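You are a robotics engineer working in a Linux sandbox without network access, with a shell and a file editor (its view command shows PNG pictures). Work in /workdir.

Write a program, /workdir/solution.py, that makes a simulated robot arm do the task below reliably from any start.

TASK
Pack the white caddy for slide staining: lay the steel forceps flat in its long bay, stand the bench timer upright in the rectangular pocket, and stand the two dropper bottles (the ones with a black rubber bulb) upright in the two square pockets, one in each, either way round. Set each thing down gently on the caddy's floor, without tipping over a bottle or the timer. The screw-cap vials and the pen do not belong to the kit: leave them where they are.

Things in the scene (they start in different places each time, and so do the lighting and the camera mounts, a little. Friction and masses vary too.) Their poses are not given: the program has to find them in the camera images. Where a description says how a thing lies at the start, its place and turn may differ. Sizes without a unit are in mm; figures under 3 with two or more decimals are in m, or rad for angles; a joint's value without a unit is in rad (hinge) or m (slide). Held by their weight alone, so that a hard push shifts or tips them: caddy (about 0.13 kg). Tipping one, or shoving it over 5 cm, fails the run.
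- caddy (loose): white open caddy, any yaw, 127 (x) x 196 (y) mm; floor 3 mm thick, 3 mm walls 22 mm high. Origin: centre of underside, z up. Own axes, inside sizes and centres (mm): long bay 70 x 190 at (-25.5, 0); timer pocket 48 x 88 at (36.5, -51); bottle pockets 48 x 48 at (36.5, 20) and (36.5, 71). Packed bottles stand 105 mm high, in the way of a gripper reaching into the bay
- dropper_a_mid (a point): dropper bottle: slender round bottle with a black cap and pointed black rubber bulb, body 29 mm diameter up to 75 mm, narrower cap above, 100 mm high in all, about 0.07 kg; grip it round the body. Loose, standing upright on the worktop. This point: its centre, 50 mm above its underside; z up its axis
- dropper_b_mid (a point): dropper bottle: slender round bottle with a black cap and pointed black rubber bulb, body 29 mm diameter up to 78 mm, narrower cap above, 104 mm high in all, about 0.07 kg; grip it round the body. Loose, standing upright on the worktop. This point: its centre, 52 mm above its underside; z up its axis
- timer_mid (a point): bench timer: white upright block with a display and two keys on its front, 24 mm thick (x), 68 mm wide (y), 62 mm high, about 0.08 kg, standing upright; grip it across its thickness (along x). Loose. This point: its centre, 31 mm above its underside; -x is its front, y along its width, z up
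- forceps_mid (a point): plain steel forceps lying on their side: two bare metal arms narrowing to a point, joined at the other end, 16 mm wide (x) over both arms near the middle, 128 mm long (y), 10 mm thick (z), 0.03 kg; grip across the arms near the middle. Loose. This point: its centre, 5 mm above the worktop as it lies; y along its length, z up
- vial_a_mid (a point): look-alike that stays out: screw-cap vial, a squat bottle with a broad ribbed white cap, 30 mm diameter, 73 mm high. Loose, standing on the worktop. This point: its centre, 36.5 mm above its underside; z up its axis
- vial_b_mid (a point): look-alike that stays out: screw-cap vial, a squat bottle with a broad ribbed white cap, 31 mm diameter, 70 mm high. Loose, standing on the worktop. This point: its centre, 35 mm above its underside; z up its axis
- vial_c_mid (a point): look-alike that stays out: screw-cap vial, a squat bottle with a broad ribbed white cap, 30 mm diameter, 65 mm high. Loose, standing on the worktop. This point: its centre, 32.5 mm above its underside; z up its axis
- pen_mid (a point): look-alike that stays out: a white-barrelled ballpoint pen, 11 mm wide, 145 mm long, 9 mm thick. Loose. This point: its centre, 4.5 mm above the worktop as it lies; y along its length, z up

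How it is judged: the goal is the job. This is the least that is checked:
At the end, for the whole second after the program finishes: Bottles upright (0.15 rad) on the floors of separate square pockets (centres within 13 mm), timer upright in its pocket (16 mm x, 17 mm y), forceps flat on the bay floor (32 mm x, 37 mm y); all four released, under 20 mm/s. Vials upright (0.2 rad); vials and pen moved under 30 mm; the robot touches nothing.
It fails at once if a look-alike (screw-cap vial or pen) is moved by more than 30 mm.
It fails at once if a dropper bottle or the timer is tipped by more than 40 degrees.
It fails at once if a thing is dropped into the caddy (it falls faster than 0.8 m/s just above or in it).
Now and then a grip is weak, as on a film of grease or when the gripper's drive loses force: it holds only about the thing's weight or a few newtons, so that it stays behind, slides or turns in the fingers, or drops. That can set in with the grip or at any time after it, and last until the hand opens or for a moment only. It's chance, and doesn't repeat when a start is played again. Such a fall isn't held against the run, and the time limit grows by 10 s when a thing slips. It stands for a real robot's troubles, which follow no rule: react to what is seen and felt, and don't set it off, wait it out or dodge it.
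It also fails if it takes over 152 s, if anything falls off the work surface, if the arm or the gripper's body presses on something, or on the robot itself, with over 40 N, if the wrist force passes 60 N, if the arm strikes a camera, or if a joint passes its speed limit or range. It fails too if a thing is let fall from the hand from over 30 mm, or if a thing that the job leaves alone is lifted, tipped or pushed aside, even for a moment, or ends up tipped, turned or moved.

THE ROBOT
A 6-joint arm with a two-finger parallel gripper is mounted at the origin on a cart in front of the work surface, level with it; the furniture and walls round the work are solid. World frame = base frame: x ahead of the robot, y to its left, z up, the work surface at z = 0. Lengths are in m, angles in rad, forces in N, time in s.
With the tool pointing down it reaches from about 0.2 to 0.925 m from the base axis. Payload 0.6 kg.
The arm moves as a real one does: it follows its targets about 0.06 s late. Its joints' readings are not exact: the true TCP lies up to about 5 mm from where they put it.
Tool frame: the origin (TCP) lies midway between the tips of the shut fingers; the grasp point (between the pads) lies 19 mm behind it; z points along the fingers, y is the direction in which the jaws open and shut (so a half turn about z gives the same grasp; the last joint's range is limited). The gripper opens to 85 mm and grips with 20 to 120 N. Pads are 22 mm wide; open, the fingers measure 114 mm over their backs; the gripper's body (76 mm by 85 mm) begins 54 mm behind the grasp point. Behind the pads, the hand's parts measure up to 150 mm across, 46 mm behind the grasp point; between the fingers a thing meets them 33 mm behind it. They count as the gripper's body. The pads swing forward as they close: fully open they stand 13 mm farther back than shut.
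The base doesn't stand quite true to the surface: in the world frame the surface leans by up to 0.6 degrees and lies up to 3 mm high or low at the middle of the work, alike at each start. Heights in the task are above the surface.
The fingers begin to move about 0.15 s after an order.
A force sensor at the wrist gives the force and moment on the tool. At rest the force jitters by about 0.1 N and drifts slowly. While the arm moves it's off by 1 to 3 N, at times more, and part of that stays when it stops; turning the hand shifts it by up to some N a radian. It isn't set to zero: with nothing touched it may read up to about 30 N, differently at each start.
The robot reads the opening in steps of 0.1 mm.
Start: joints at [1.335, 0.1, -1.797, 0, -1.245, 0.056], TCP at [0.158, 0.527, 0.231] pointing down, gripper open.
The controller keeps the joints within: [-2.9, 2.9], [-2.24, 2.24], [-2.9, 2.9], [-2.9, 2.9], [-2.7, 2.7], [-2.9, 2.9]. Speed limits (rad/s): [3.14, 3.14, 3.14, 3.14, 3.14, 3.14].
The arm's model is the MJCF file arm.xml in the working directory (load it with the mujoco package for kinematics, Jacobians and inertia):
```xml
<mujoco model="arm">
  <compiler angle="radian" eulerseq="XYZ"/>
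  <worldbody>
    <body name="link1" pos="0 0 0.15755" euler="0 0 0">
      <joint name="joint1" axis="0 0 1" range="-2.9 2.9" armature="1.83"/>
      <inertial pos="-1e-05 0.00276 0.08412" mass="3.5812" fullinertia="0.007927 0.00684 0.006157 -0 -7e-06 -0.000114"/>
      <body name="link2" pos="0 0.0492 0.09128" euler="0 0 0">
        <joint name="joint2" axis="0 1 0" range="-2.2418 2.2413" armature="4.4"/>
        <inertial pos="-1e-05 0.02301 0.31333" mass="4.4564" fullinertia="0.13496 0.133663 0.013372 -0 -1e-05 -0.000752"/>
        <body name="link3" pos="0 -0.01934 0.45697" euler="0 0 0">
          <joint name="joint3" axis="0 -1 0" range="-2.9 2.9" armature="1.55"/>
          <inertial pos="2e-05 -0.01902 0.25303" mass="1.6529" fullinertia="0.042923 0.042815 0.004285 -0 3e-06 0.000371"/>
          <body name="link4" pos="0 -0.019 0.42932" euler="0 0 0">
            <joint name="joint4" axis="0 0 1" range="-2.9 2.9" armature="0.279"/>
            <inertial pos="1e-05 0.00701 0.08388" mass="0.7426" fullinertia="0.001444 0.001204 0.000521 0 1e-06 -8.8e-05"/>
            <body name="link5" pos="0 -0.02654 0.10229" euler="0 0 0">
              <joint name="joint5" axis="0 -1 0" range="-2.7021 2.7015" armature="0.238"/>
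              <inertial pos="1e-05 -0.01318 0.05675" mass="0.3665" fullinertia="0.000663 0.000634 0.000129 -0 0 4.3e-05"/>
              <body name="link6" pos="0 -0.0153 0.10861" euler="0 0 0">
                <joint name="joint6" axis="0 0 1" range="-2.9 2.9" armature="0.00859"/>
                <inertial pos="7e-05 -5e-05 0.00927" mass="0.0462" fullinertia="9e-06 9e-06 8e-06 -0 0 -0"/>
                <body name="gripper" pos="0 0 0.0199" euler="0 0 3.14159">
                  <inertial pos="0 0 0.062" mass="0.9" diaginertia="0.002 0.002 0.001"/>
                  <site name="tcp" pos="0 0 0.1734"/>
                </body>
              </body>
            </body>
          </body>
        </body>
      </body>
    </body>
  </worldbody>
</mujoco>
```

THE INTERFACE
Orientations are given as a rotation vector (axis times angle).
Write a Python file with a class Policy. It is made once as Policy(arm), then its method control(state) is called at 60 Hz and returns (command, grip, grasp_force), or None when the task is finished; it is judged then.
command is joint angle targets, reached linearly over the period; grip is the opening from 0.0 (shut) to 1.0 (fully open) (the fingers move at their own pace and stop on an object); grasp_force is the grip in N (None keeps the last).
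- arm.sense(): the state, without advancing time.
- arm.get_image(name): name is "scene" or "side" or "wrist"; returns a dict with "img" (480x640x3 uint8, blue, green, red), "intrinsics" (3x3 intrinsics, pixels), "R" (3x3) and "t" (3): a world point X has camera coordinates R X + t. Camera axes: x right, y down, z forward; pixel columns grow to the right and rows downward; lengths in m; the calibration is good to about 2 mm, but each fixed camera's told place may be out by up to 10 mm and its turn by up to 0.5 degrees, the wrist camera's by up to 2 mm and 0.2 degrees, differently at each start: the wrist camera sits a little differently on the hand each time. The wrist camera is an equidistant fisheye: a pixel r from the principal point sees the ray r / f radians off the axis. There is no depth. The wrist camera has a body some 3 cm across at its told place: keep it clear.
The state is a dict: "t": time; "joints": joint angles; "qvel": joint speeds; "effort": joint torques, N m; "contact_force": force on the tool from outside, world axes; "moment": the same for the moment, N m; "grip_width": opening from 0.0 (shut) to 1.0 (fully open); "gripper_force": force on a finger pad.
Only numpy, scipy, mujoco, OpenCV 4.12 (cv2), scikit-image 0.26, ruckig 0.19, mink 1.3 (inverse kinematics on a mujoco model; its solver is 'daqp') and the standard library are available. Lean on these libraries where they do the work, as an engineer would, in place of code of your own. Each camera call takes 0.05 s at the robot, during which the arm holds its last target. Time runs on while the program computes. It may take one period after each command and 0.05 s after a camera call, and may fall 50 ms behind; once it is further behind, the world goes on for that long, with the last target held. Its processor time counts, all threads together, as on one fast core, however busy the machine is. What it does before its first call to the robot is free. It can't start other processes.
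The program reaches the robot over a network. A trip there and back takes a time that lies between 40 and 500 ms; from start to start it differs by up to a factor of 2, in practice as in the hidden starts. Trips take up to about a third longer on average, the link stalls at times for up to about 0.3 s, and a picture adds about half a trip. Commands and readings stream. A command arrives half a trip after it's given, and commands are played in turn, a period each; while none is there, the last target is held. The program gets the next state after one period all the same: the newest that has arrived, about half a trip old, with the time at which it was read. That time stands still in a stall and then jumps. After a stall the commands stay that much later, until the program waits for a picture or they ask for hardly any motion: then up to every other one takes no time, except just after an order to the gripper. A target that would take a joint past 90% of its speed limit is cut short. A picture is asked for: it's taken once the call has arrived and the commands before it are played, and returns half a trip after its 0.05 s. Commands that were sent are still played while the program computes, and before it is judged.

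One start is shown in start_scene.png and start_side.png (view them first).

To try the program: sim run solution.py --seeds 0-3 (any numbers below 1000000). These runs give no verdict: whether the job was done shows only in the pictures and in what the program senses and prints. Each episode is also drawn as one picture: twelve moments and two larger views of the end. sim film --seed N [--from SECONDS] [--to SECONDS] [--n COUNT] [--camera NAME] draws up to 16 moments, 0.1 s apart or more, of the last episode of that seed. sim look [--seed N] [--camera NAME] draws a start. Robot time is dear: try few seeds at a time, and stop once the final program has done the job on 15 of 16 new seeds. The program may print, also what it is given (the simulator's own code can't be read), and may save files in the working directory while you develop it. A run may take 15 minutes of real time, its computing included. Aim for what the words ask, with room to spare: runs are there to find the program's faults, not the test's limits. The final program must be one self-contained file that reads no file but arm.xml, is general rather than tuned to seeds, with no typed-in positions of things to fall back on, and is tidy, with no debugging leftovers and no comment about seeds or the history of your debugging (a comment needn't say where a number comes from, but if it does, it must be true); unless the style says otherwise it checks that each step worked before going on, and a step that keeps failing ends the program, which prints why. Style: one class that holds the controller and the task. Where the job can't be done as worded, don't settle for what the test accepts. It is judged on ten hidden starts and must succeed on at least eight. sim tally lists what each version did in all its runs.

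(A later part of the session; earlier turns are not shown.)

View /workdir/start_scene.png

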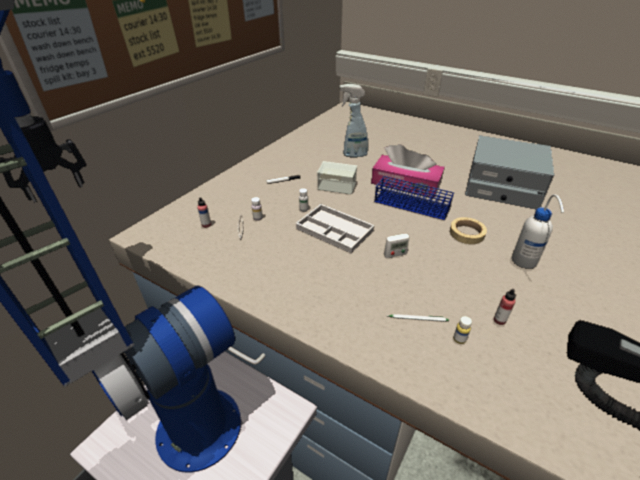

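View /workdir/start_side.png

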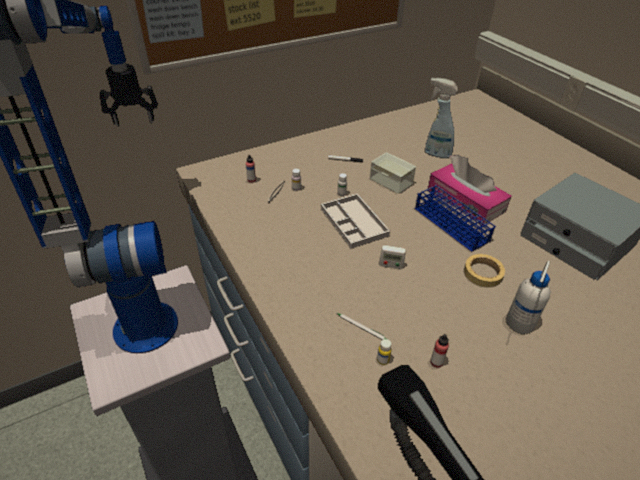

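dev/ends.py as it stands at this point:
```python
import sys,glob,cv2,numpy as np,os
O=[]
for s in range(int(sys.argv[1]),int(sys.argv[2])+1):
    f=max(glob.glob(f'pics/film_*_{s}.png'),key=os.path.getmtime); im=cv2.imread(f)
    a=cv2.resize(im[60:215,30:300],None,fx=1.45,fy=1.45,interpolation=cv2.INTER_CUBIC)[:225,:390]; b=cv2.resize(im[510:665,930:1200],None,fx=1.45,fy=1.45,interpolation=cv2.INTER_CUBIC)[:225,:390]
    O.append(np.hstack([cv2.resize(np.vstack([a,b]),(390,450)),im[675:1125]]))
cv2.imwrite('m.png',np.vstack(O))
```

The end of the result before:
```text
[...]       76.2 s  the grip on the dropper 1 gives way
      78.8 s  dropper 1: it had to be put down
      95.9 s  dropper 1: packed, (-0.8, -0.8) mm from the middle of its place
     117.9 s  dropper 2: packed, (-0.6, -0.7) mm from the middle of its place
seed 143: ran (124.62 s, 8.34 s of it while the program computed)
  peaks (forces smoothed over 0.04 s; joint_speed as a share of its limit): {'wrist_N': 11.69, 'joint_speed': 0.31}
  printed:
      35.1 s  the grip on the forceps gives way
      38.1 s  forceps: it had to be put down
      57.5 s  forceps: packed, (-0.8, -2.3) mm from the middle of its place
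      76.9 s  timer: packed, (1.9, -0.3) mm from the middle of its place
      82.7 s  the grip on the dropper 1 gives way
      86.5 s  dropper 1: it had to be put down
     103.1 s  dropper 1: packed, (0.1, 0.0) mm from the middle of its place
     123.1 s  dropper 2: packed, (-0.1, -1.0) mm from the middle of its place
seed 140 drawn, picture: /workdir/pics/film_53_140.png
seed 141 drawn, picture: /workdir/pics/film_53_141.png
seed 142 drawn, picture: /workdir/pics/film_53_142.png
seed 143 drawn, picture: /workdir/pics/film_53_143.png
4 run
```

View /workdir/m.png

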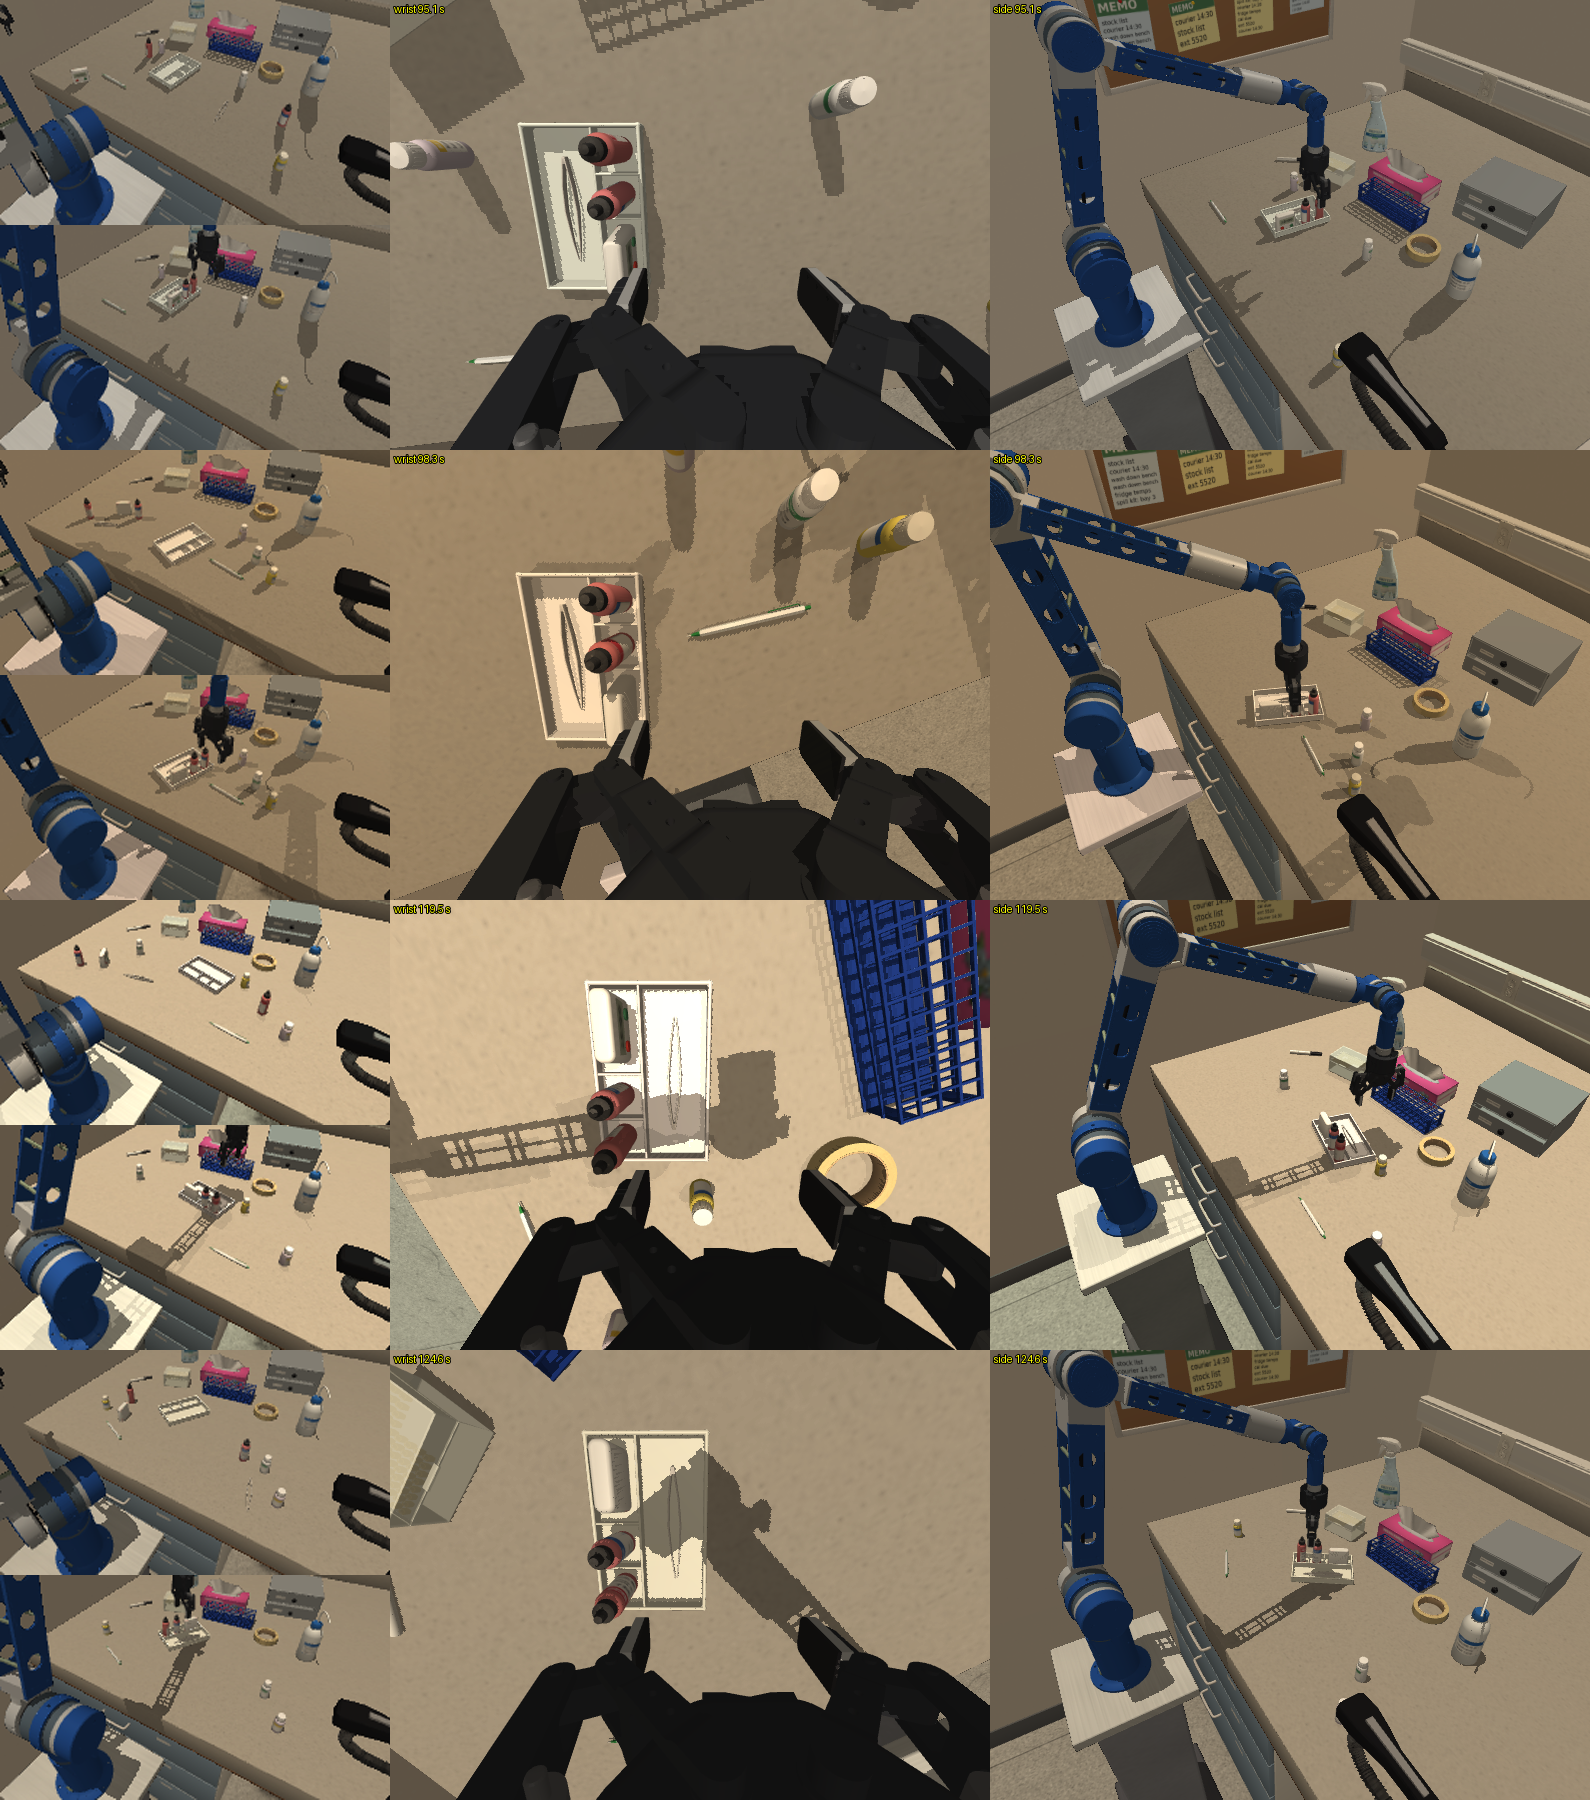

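```bash
cd /workdir && sim run solution.py --seeds 144-147 && python dev/ends.py 144 147
```

View /workdir/m.png

```text
seed 144: ran (103.75 s, 5.05 s of it while the program computed)
  peaks (forces smoothed over 0.04 s; joint_speed as a share of its limit): {'wrist_N': 9.9, 'joint_speed': 0.43}
  printed:
      35.9 s  forceps: packed, (0.3, 1.7) mm from the middle of its place
      55.4 s  timer: packed, (-0.9, -0.8) mm from the middle of its place
      73.0 s  dropper 1: packed, (-0.5, 1.0) mm from the middle of its place
      79.6 s  the grip on the dropper 2 gives way
      82.0 s  dropper 2: it had to be put down
     102.1 s  dropper 2: packed, (-0.4, 0.1) mm from the middle of its place
seed 145: ran (122.44 s, 4.77 s of it while the program computed)
  peaks (forces smoothed over 0.04 s; joint_speed as a share of its limit): {'wrist_N': 6.82, 'joint_speed': 0.32}
  printed:
      23.8 s  the grip on the forceps gives way
      26.7 s  forceps: it had to be put down
      34.4 s  the grip on the forceps gives way
      37.2 s  forceps: it had to be put down
      58.0 s  forceps: packed, (1.0, -0.2) mm from the middle of its place
      78.6 s  timer: packed, (-1.6, -0.2) mm from the middle of its place
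      94.8 s  dropper 1: packed, (0.1, 0.5) mm from the middle of its place
     100.1 s  the grip on the dropper 2 gives way
     103.7 s  dropper 2: it had to be put down
     120.9 s  dropper 2: packed, (-0.1, 1.1) mm from the middle of its place
seed 146: ran (91.61 s, 4.83 s of it while the program computed)
  peaks (forces smoothed over 0.04 s; joint_speed as a share of its limit): {'wrist_N': 7.71, 'joint_speed': 0.42}
  printed:
      34.1 s  forceps: packed, (0.0, -0.9) mm from the middle of its place
      51.9 s  timer: packed, (3.1, -0.7) mm from the middle of its place
      70.9 s  dropper 1: packed, (2.1, 0.8) mm from the middle of its place
      90.1 s  dropper 2: packed, (1.9, 0.3) mm from the middle of its place
seed 147: ran (117.0 s, 5.25 s of it while the program computed)
  peaks (forces smoothed over 0.04 s; joint_speed as a share of its limit): {'wrist_N': 9.68, 'joint_speed': 0.48}
  printed:
      35.0 s  forceps: packed, (-0.4, -0.6) mm from the middle of its place
      54.3 s  timer: packed, (2.4, 0.9) mm from the middle of its place
      60.2 s  the grip on the dropper 1 gives way
      62.6 s  dropper 1: it had to be put down
      69.9 s  the grip on the dropper 1 gives way
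      75.9 s  dropper 1: it had to be put down
      93.7 s  dropper 1: packed, (0.2, -0.3) mm from the middle of its place
     115.4 s  dropper 2: packed, (0.1, -0.6) mm from the middle of its place
seed 144 drawn, picture: /workdir/pics/film_57_144.png
seed 145 drawn, picture: /workdir/pics/film_57_145.png
seed 146 drawn, picture: /workdir/pics/film_57_146.png
seed 147 drawn, picture: /workdir/pics/film_57_147.png
4 run
```

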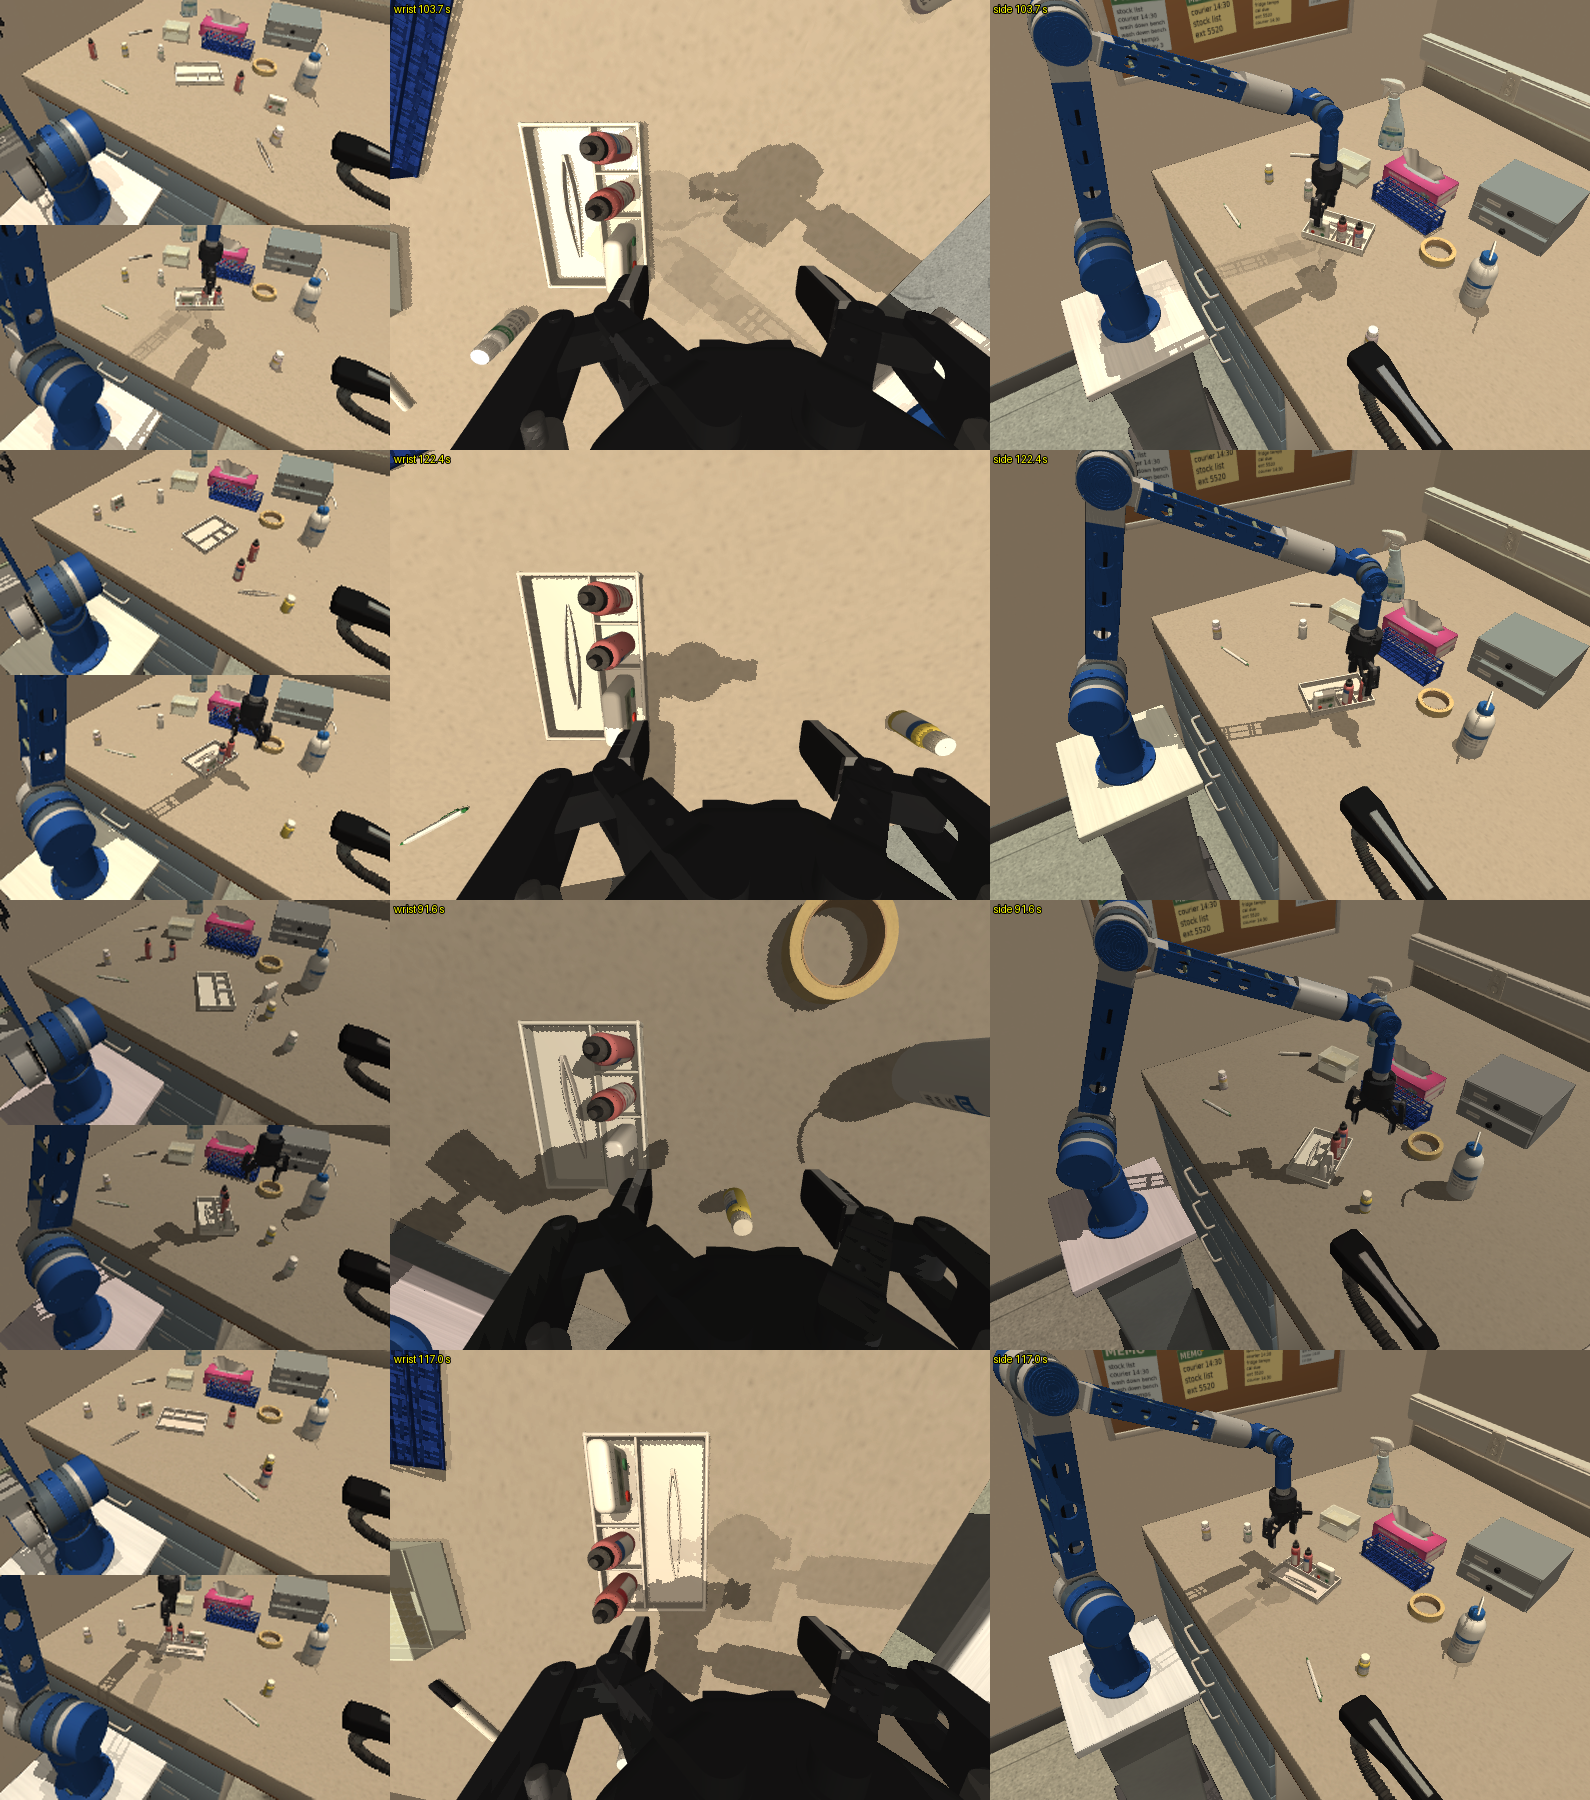

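```bash
cd /workdir && sim run solution.py --seeds 148-151 && python dev/ends.py 148 151
```

View /workdir/m.png

```text
seed 148: ran (101.96 s, 4.62 s of it while the program computed)
  peaks (forces smoothed over 0.04 s; joint_speed as a share of its limit): {'wrist_N': 5.54, 'joint_speed': 0.38}
  printed:
      35.6 s  forceps: packed, (-0.6, -1.4) mm from the middle of its place
      41.1 s  the grip on the timer gives way
      43.3 s  timer: it had to be put down
      61.7 s  timer: packed, (2.6, 0.3) mm from the middle of its place
      83.4 s  dropper 1: packed, (0.2, -0.7) mm from the middle of its place
     100.5 s  dropper 2: packed, (0.3, -1.0) mm from the middle of its place
seed 149: ran (92.24 s, 4.38 s of it while the program computed)
  peaks (forces smoothed over 0.04 s; joint_speed as a share of its limit): {'wrist_N': 7.98, 'joint_speed': 0.44}
  printed:
      27.3 s  the grip on the forceps gives way
      34.5 s  forceps: packed, (-0.3, 0.3) mm from the middle of its place
      53.0 s  timer: packed, (2.0, 0.8) mm from the middle of its place
      71.5 s  dropper 1: packed, (-0.0, -0.6) mm from the middle of its place
      90.7 s  dropper 2: packed, (0.1, -0.6) mm from the middle of its place
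seed 150: ran (105.57 s, 4.64 s of it while the program computed)
  peaks (forces smoothed over 0.04 s; joint_speed as a share of its limit): {'wrist_N': 11.05, 'joint_speed': 0.42}
  printed:
      24.6 s  the grip on the forceps gives way
      29.6 s  forceps: it had to be put down
      46.9 s  forceps: packed, (1.2, -2.0) mm from the middle of its place
      66.1 s  timer: packed, (2.6, -1.1) mm from the middle of its place
      84.3 s  dropper 1: packed, (0.3, 0.6) mm from the middle of its place
     104.0 s  dropper 2: packed, (0.5, 1.4) mm from the middle of its place
seed 151: ran (115.1 s, 8.25 s of it while the program computed)
  peaks (forces smoothed over 0.04 s; joint_speed as a share of its limit): {'wrist_N': 8.17, 'joint_speed': 0.32}
  printed:
      48.7 s  forceps: packed, (0.6, -1.0) mm from the middle of its place
      71.6 s  timer: packed, (-0.4, -0.3) mm from the middle of its place
      92.1 s  dropper 1: packed, (0.4, -0.8) mm from the middle of its place
     113.5 s  dropper 2: packed, (0.7, -0.7) mm from the middle of its place
seed 148 drawn, picture: /workdir/pics/film_61_148.png
seed 149 drawn, picture: /workdir/pics/film_61_149.png
seed 150 drawn, picture: /workdir/pics/film_61_150.png
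seed 151 drawn, picture: /workdir/pics/film_61_151.png
4 run
```

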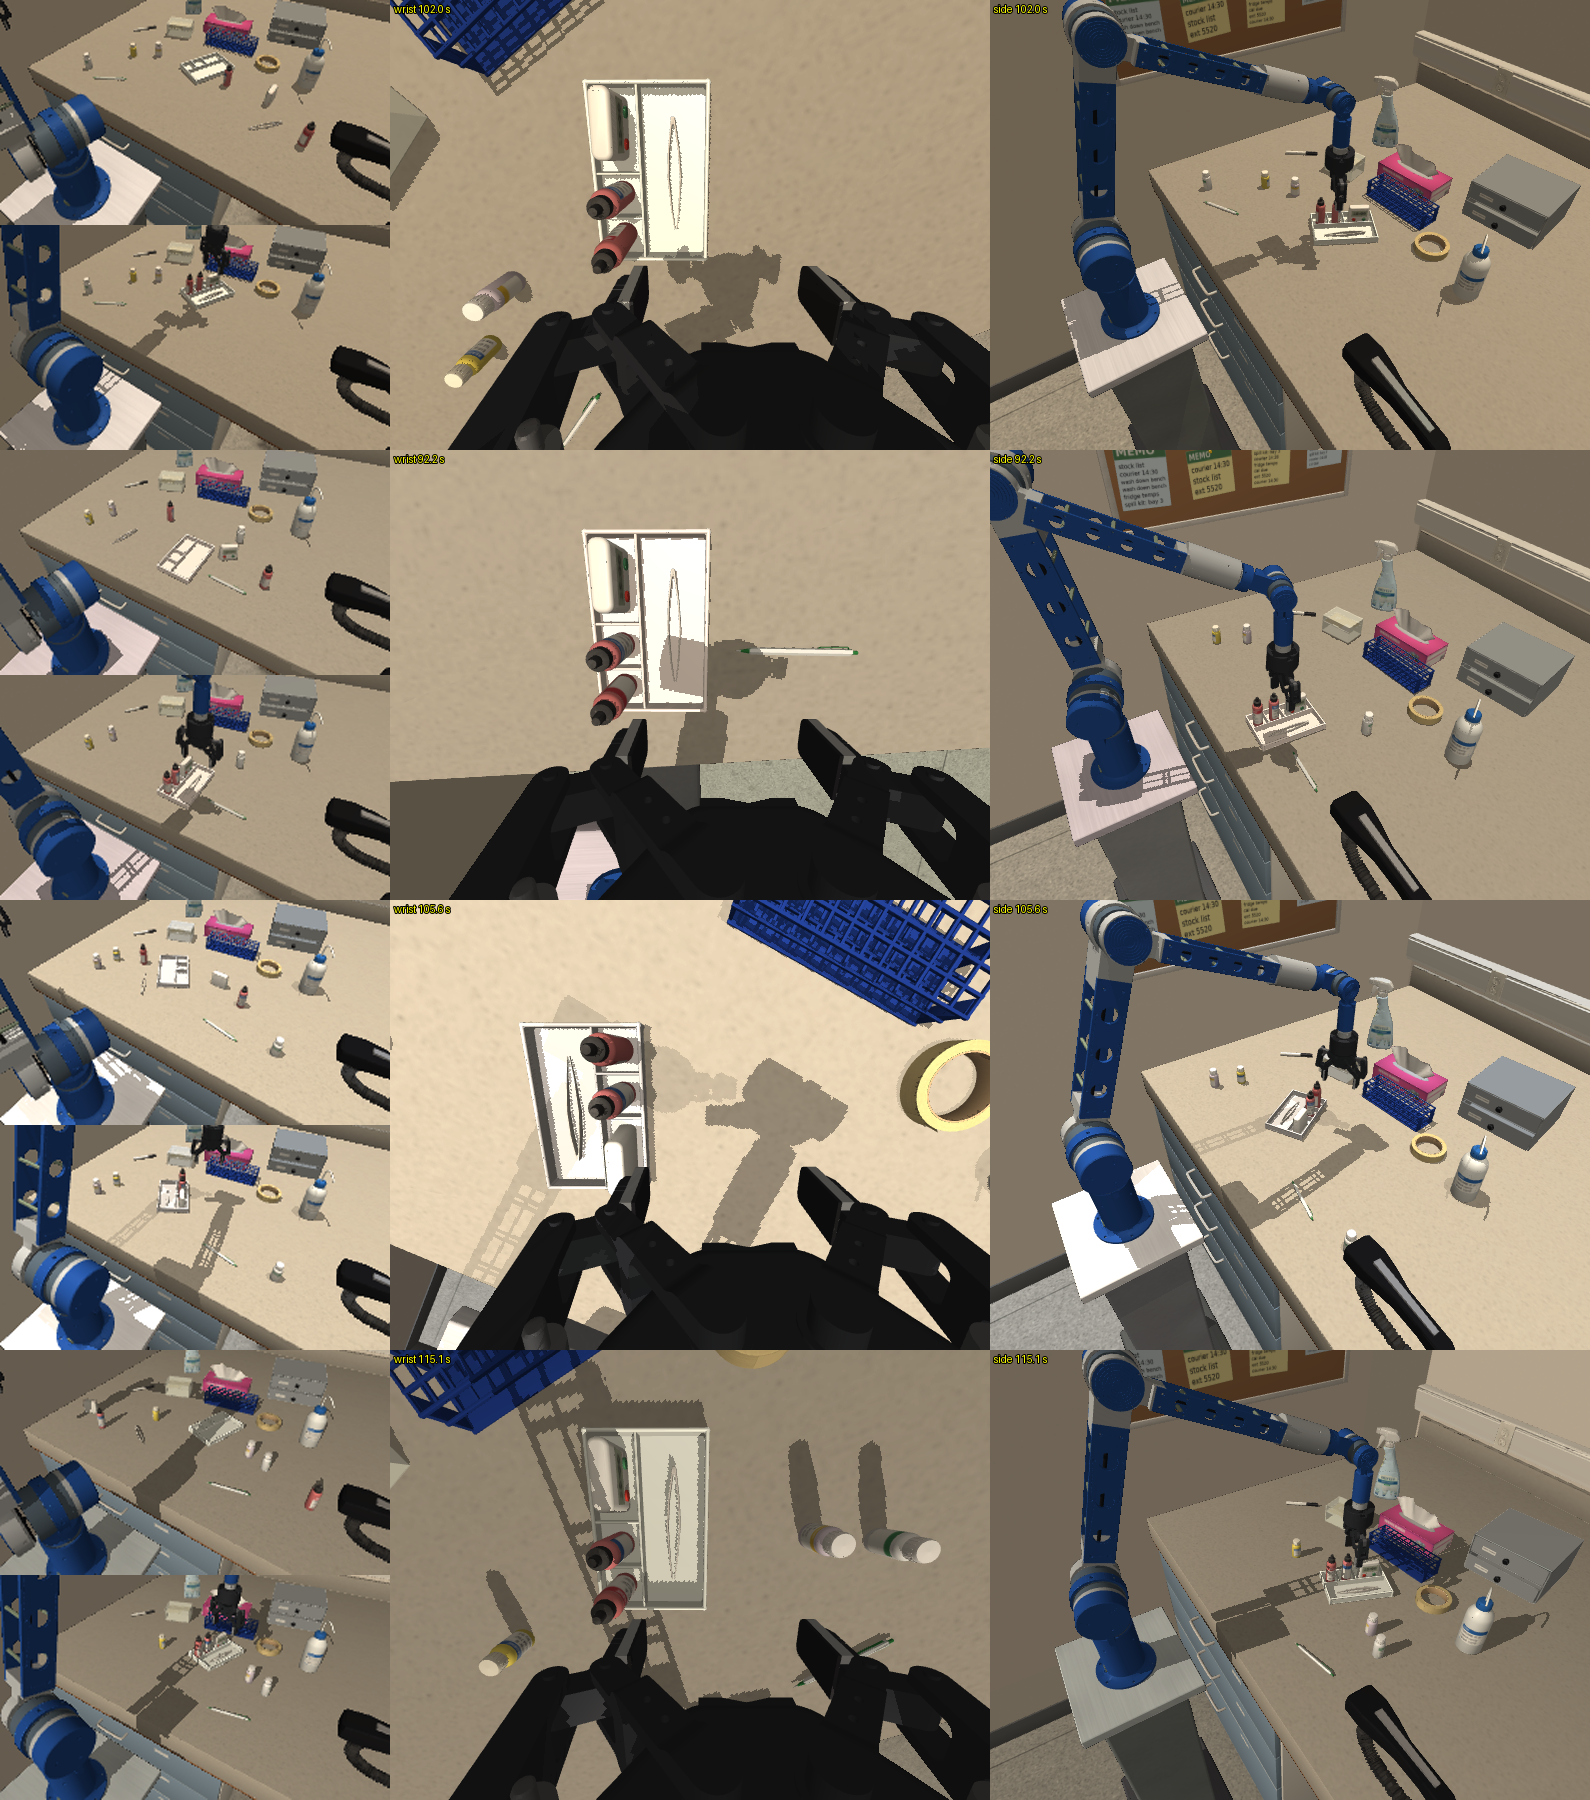

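```bash
cd /workdir && sim run solution.py --seeds 152-155 && python dev/ends.py 152 155; sim tally | tail -3; md5sum solution.py
```

View /workdir/m.png

```text
seed 152: ran (102.19 s, 4.8 s of it while the program computed)
  peaks (forces smoothed over 0.04 s; joint_speed as a share of its limit): {'wrist_N': 9.28, 'joint_speed': 0.52}
  printed:
      36.3 s  forceps: packed, (-1.4, 0.0) mm from the middle of its place
      54.7 s  timer: packed, (-2.1, -0.9) mm from the middle of its place
      59.9 s  the grip on the dropper 1 gives way
      61.9 s  dropper 1: it had to be put down
      81.5 s  dropper 1: packed, (-0.2, -1.1) mm from the middle of its place
     100.7 s  dropper 2: packed, (-0.1, 0.5) mm from the middle of its place
seed 153: ran (95.02 s, 4.78 s of it while the program computed)
  peaks (forces smoothed over 0.04 s; joint_speed as a share of its limit): {'wrist_N': 8.31, 'joint_speed': 0.34}
  printed:
      35.9 s  forceps: packed, (-1.5, 0.8) mm from the middle of its place
      55.4 s  timer: packed, (-2.8, -0.6) mm from the middle of its place
      74.1 s  dropper 1: packed, (-0.9, -1.0) mm from the middle of its place
      93.5 s  dropper 2: packed, (-0.8, -0.9) mm from the middle of its place
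seed 154: ran (103.24 s, 8.53 s of it while the program computed)
  peaks (forces smoothed over 0.04 s; joint_speed as a share of its limit): {'wrist_N': 9.29, 'joint_speed': 0.47}
  printed:
      46.3 s  forceps: packed, (-0.3, 0.4) mm from the middle of its place
      64.6 s  timer: packed, (1.7, 0.7) mm from the middle of its place
      82.3 s  dropper 1: packed, (-0.0, 0.3) mm from the middle of its place
     101.4 s  dropper 2: packed, (-0.4, -0.3) mm from the middle of its place
seed 155: ran (104.46 s, 5.01 s of it while the program computed)
  peaks (forces smoothed over 0.04 s; joint_speed as a share of its limit): {'wrist_N': 9.5, 'joint_speed': 0.42}
  printed:
      36.4 s  forceps: packed, (-0.4, -0.8) mm from the middle of its place
      55.9 s  timer: packed, (-1.6, -0.5) mm from the middle of its place
      62.3 s  the grip on the dropper 1 gives way
      65.9 s  dropper 1: it had to be put down
      84.0 s  dropper 1: packed, (-0.1, -0.0) mm from the middle of its place
     102.9 s  dropper 2: packed, (0.5, -0.4) mm from the middle of its place
seed 152 drawn, picture: /workdir/pics/film_65_152.png
seed 153 drawn, picture: /workdir/pics/film_65_153.png
seed 154 drawn, picture: /workdir/pics/film_65_154.png
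seed 155 drawn, picture: /workdir/pics/film_65_155.png
4 run
version 15, solution.py: 4 runs, on seeds 130-133; peak wrist force 14 N, highest fall 0 mm, largest shift of a thing to be left alone 0 mm
version 16, dev/dbg2.py: 2 runs, on seeds 131-132; peak wrist force 4 N, highest fall 0 mm, largest shift of a thing to be left alone 0 mm
version 17, solution.py as it stands: 16 runs, on seeds 140-155; peak wrist force 12 N, highest fall 0 mm, largest shift of a thing to be left alone 35 mm
0dc4d81d753d6a6071afc025d7421fa4  solution.py
```

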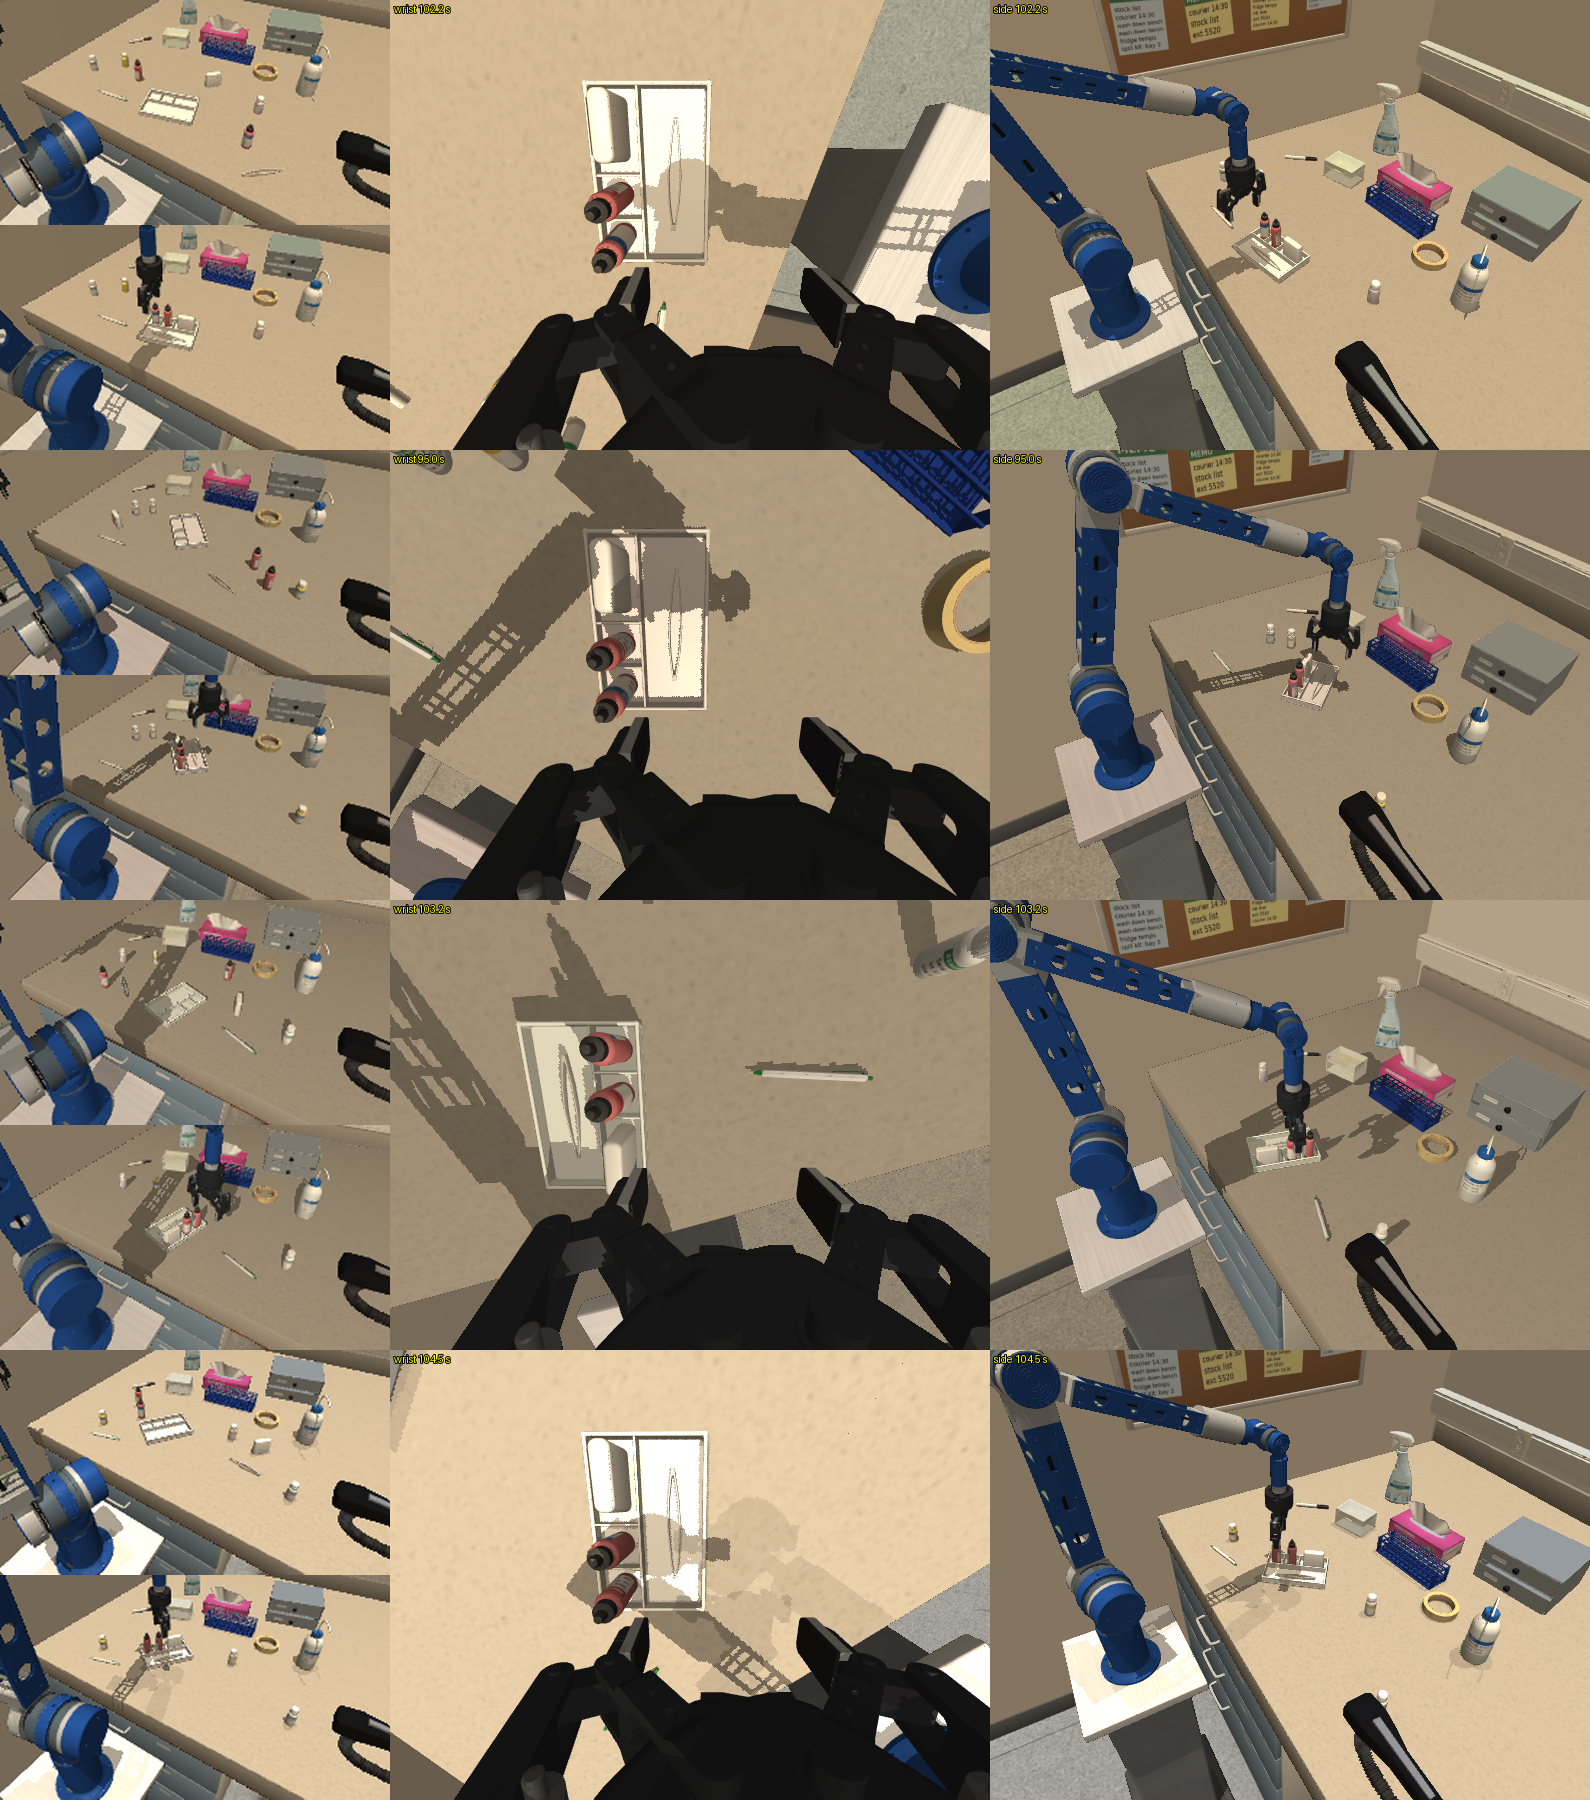

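```bash
cd /workdir && cat dev/ends.py; sim tally --help 2>&1 | head; sim --help 2>&1 | head -30; sim film --seed 154 --camera scene --n 16
```

View /workdir/pics/film_65_154.png

```text
import sys,glob,cv2,numpy as np,os
O=[]
for s in range(int(sys.argv[1]),int(sys.argv[2])+1):
    f=max(glob.glob(f'pics/film_*_{s}.png'),key=os.path.getmtime); im=cv2.imread(f)
    a=cv2.resize(im[60:215,30:300],None,fx=1.45,fy=1.45,interpolation=cv2.INTER_CUBIC)[:225,:390]; b=cv2.resize(im[510:665,930:1200],None,fx=1.45,fy=1.45,interpolation=cv2.INTER_CUBIC)[:225,:390]
    O.append(np.hstack([cv2.resize(np.vstack([a,b]),(390,450)),im[675:1125]]))
cv2.imwrite('m.png',np.vstack(O))
usage: sim tally [-h] [program]

positional arguments:
  program

options:
  -h, --help  show this help message and exit
usage: sim [-h] {run,look,film,tally} ...

positional arguments:
  {run,look,film,tally}

options:
  -h, --help            show this help message and exit
picture: /workdir/pics/part_6_154.png
```

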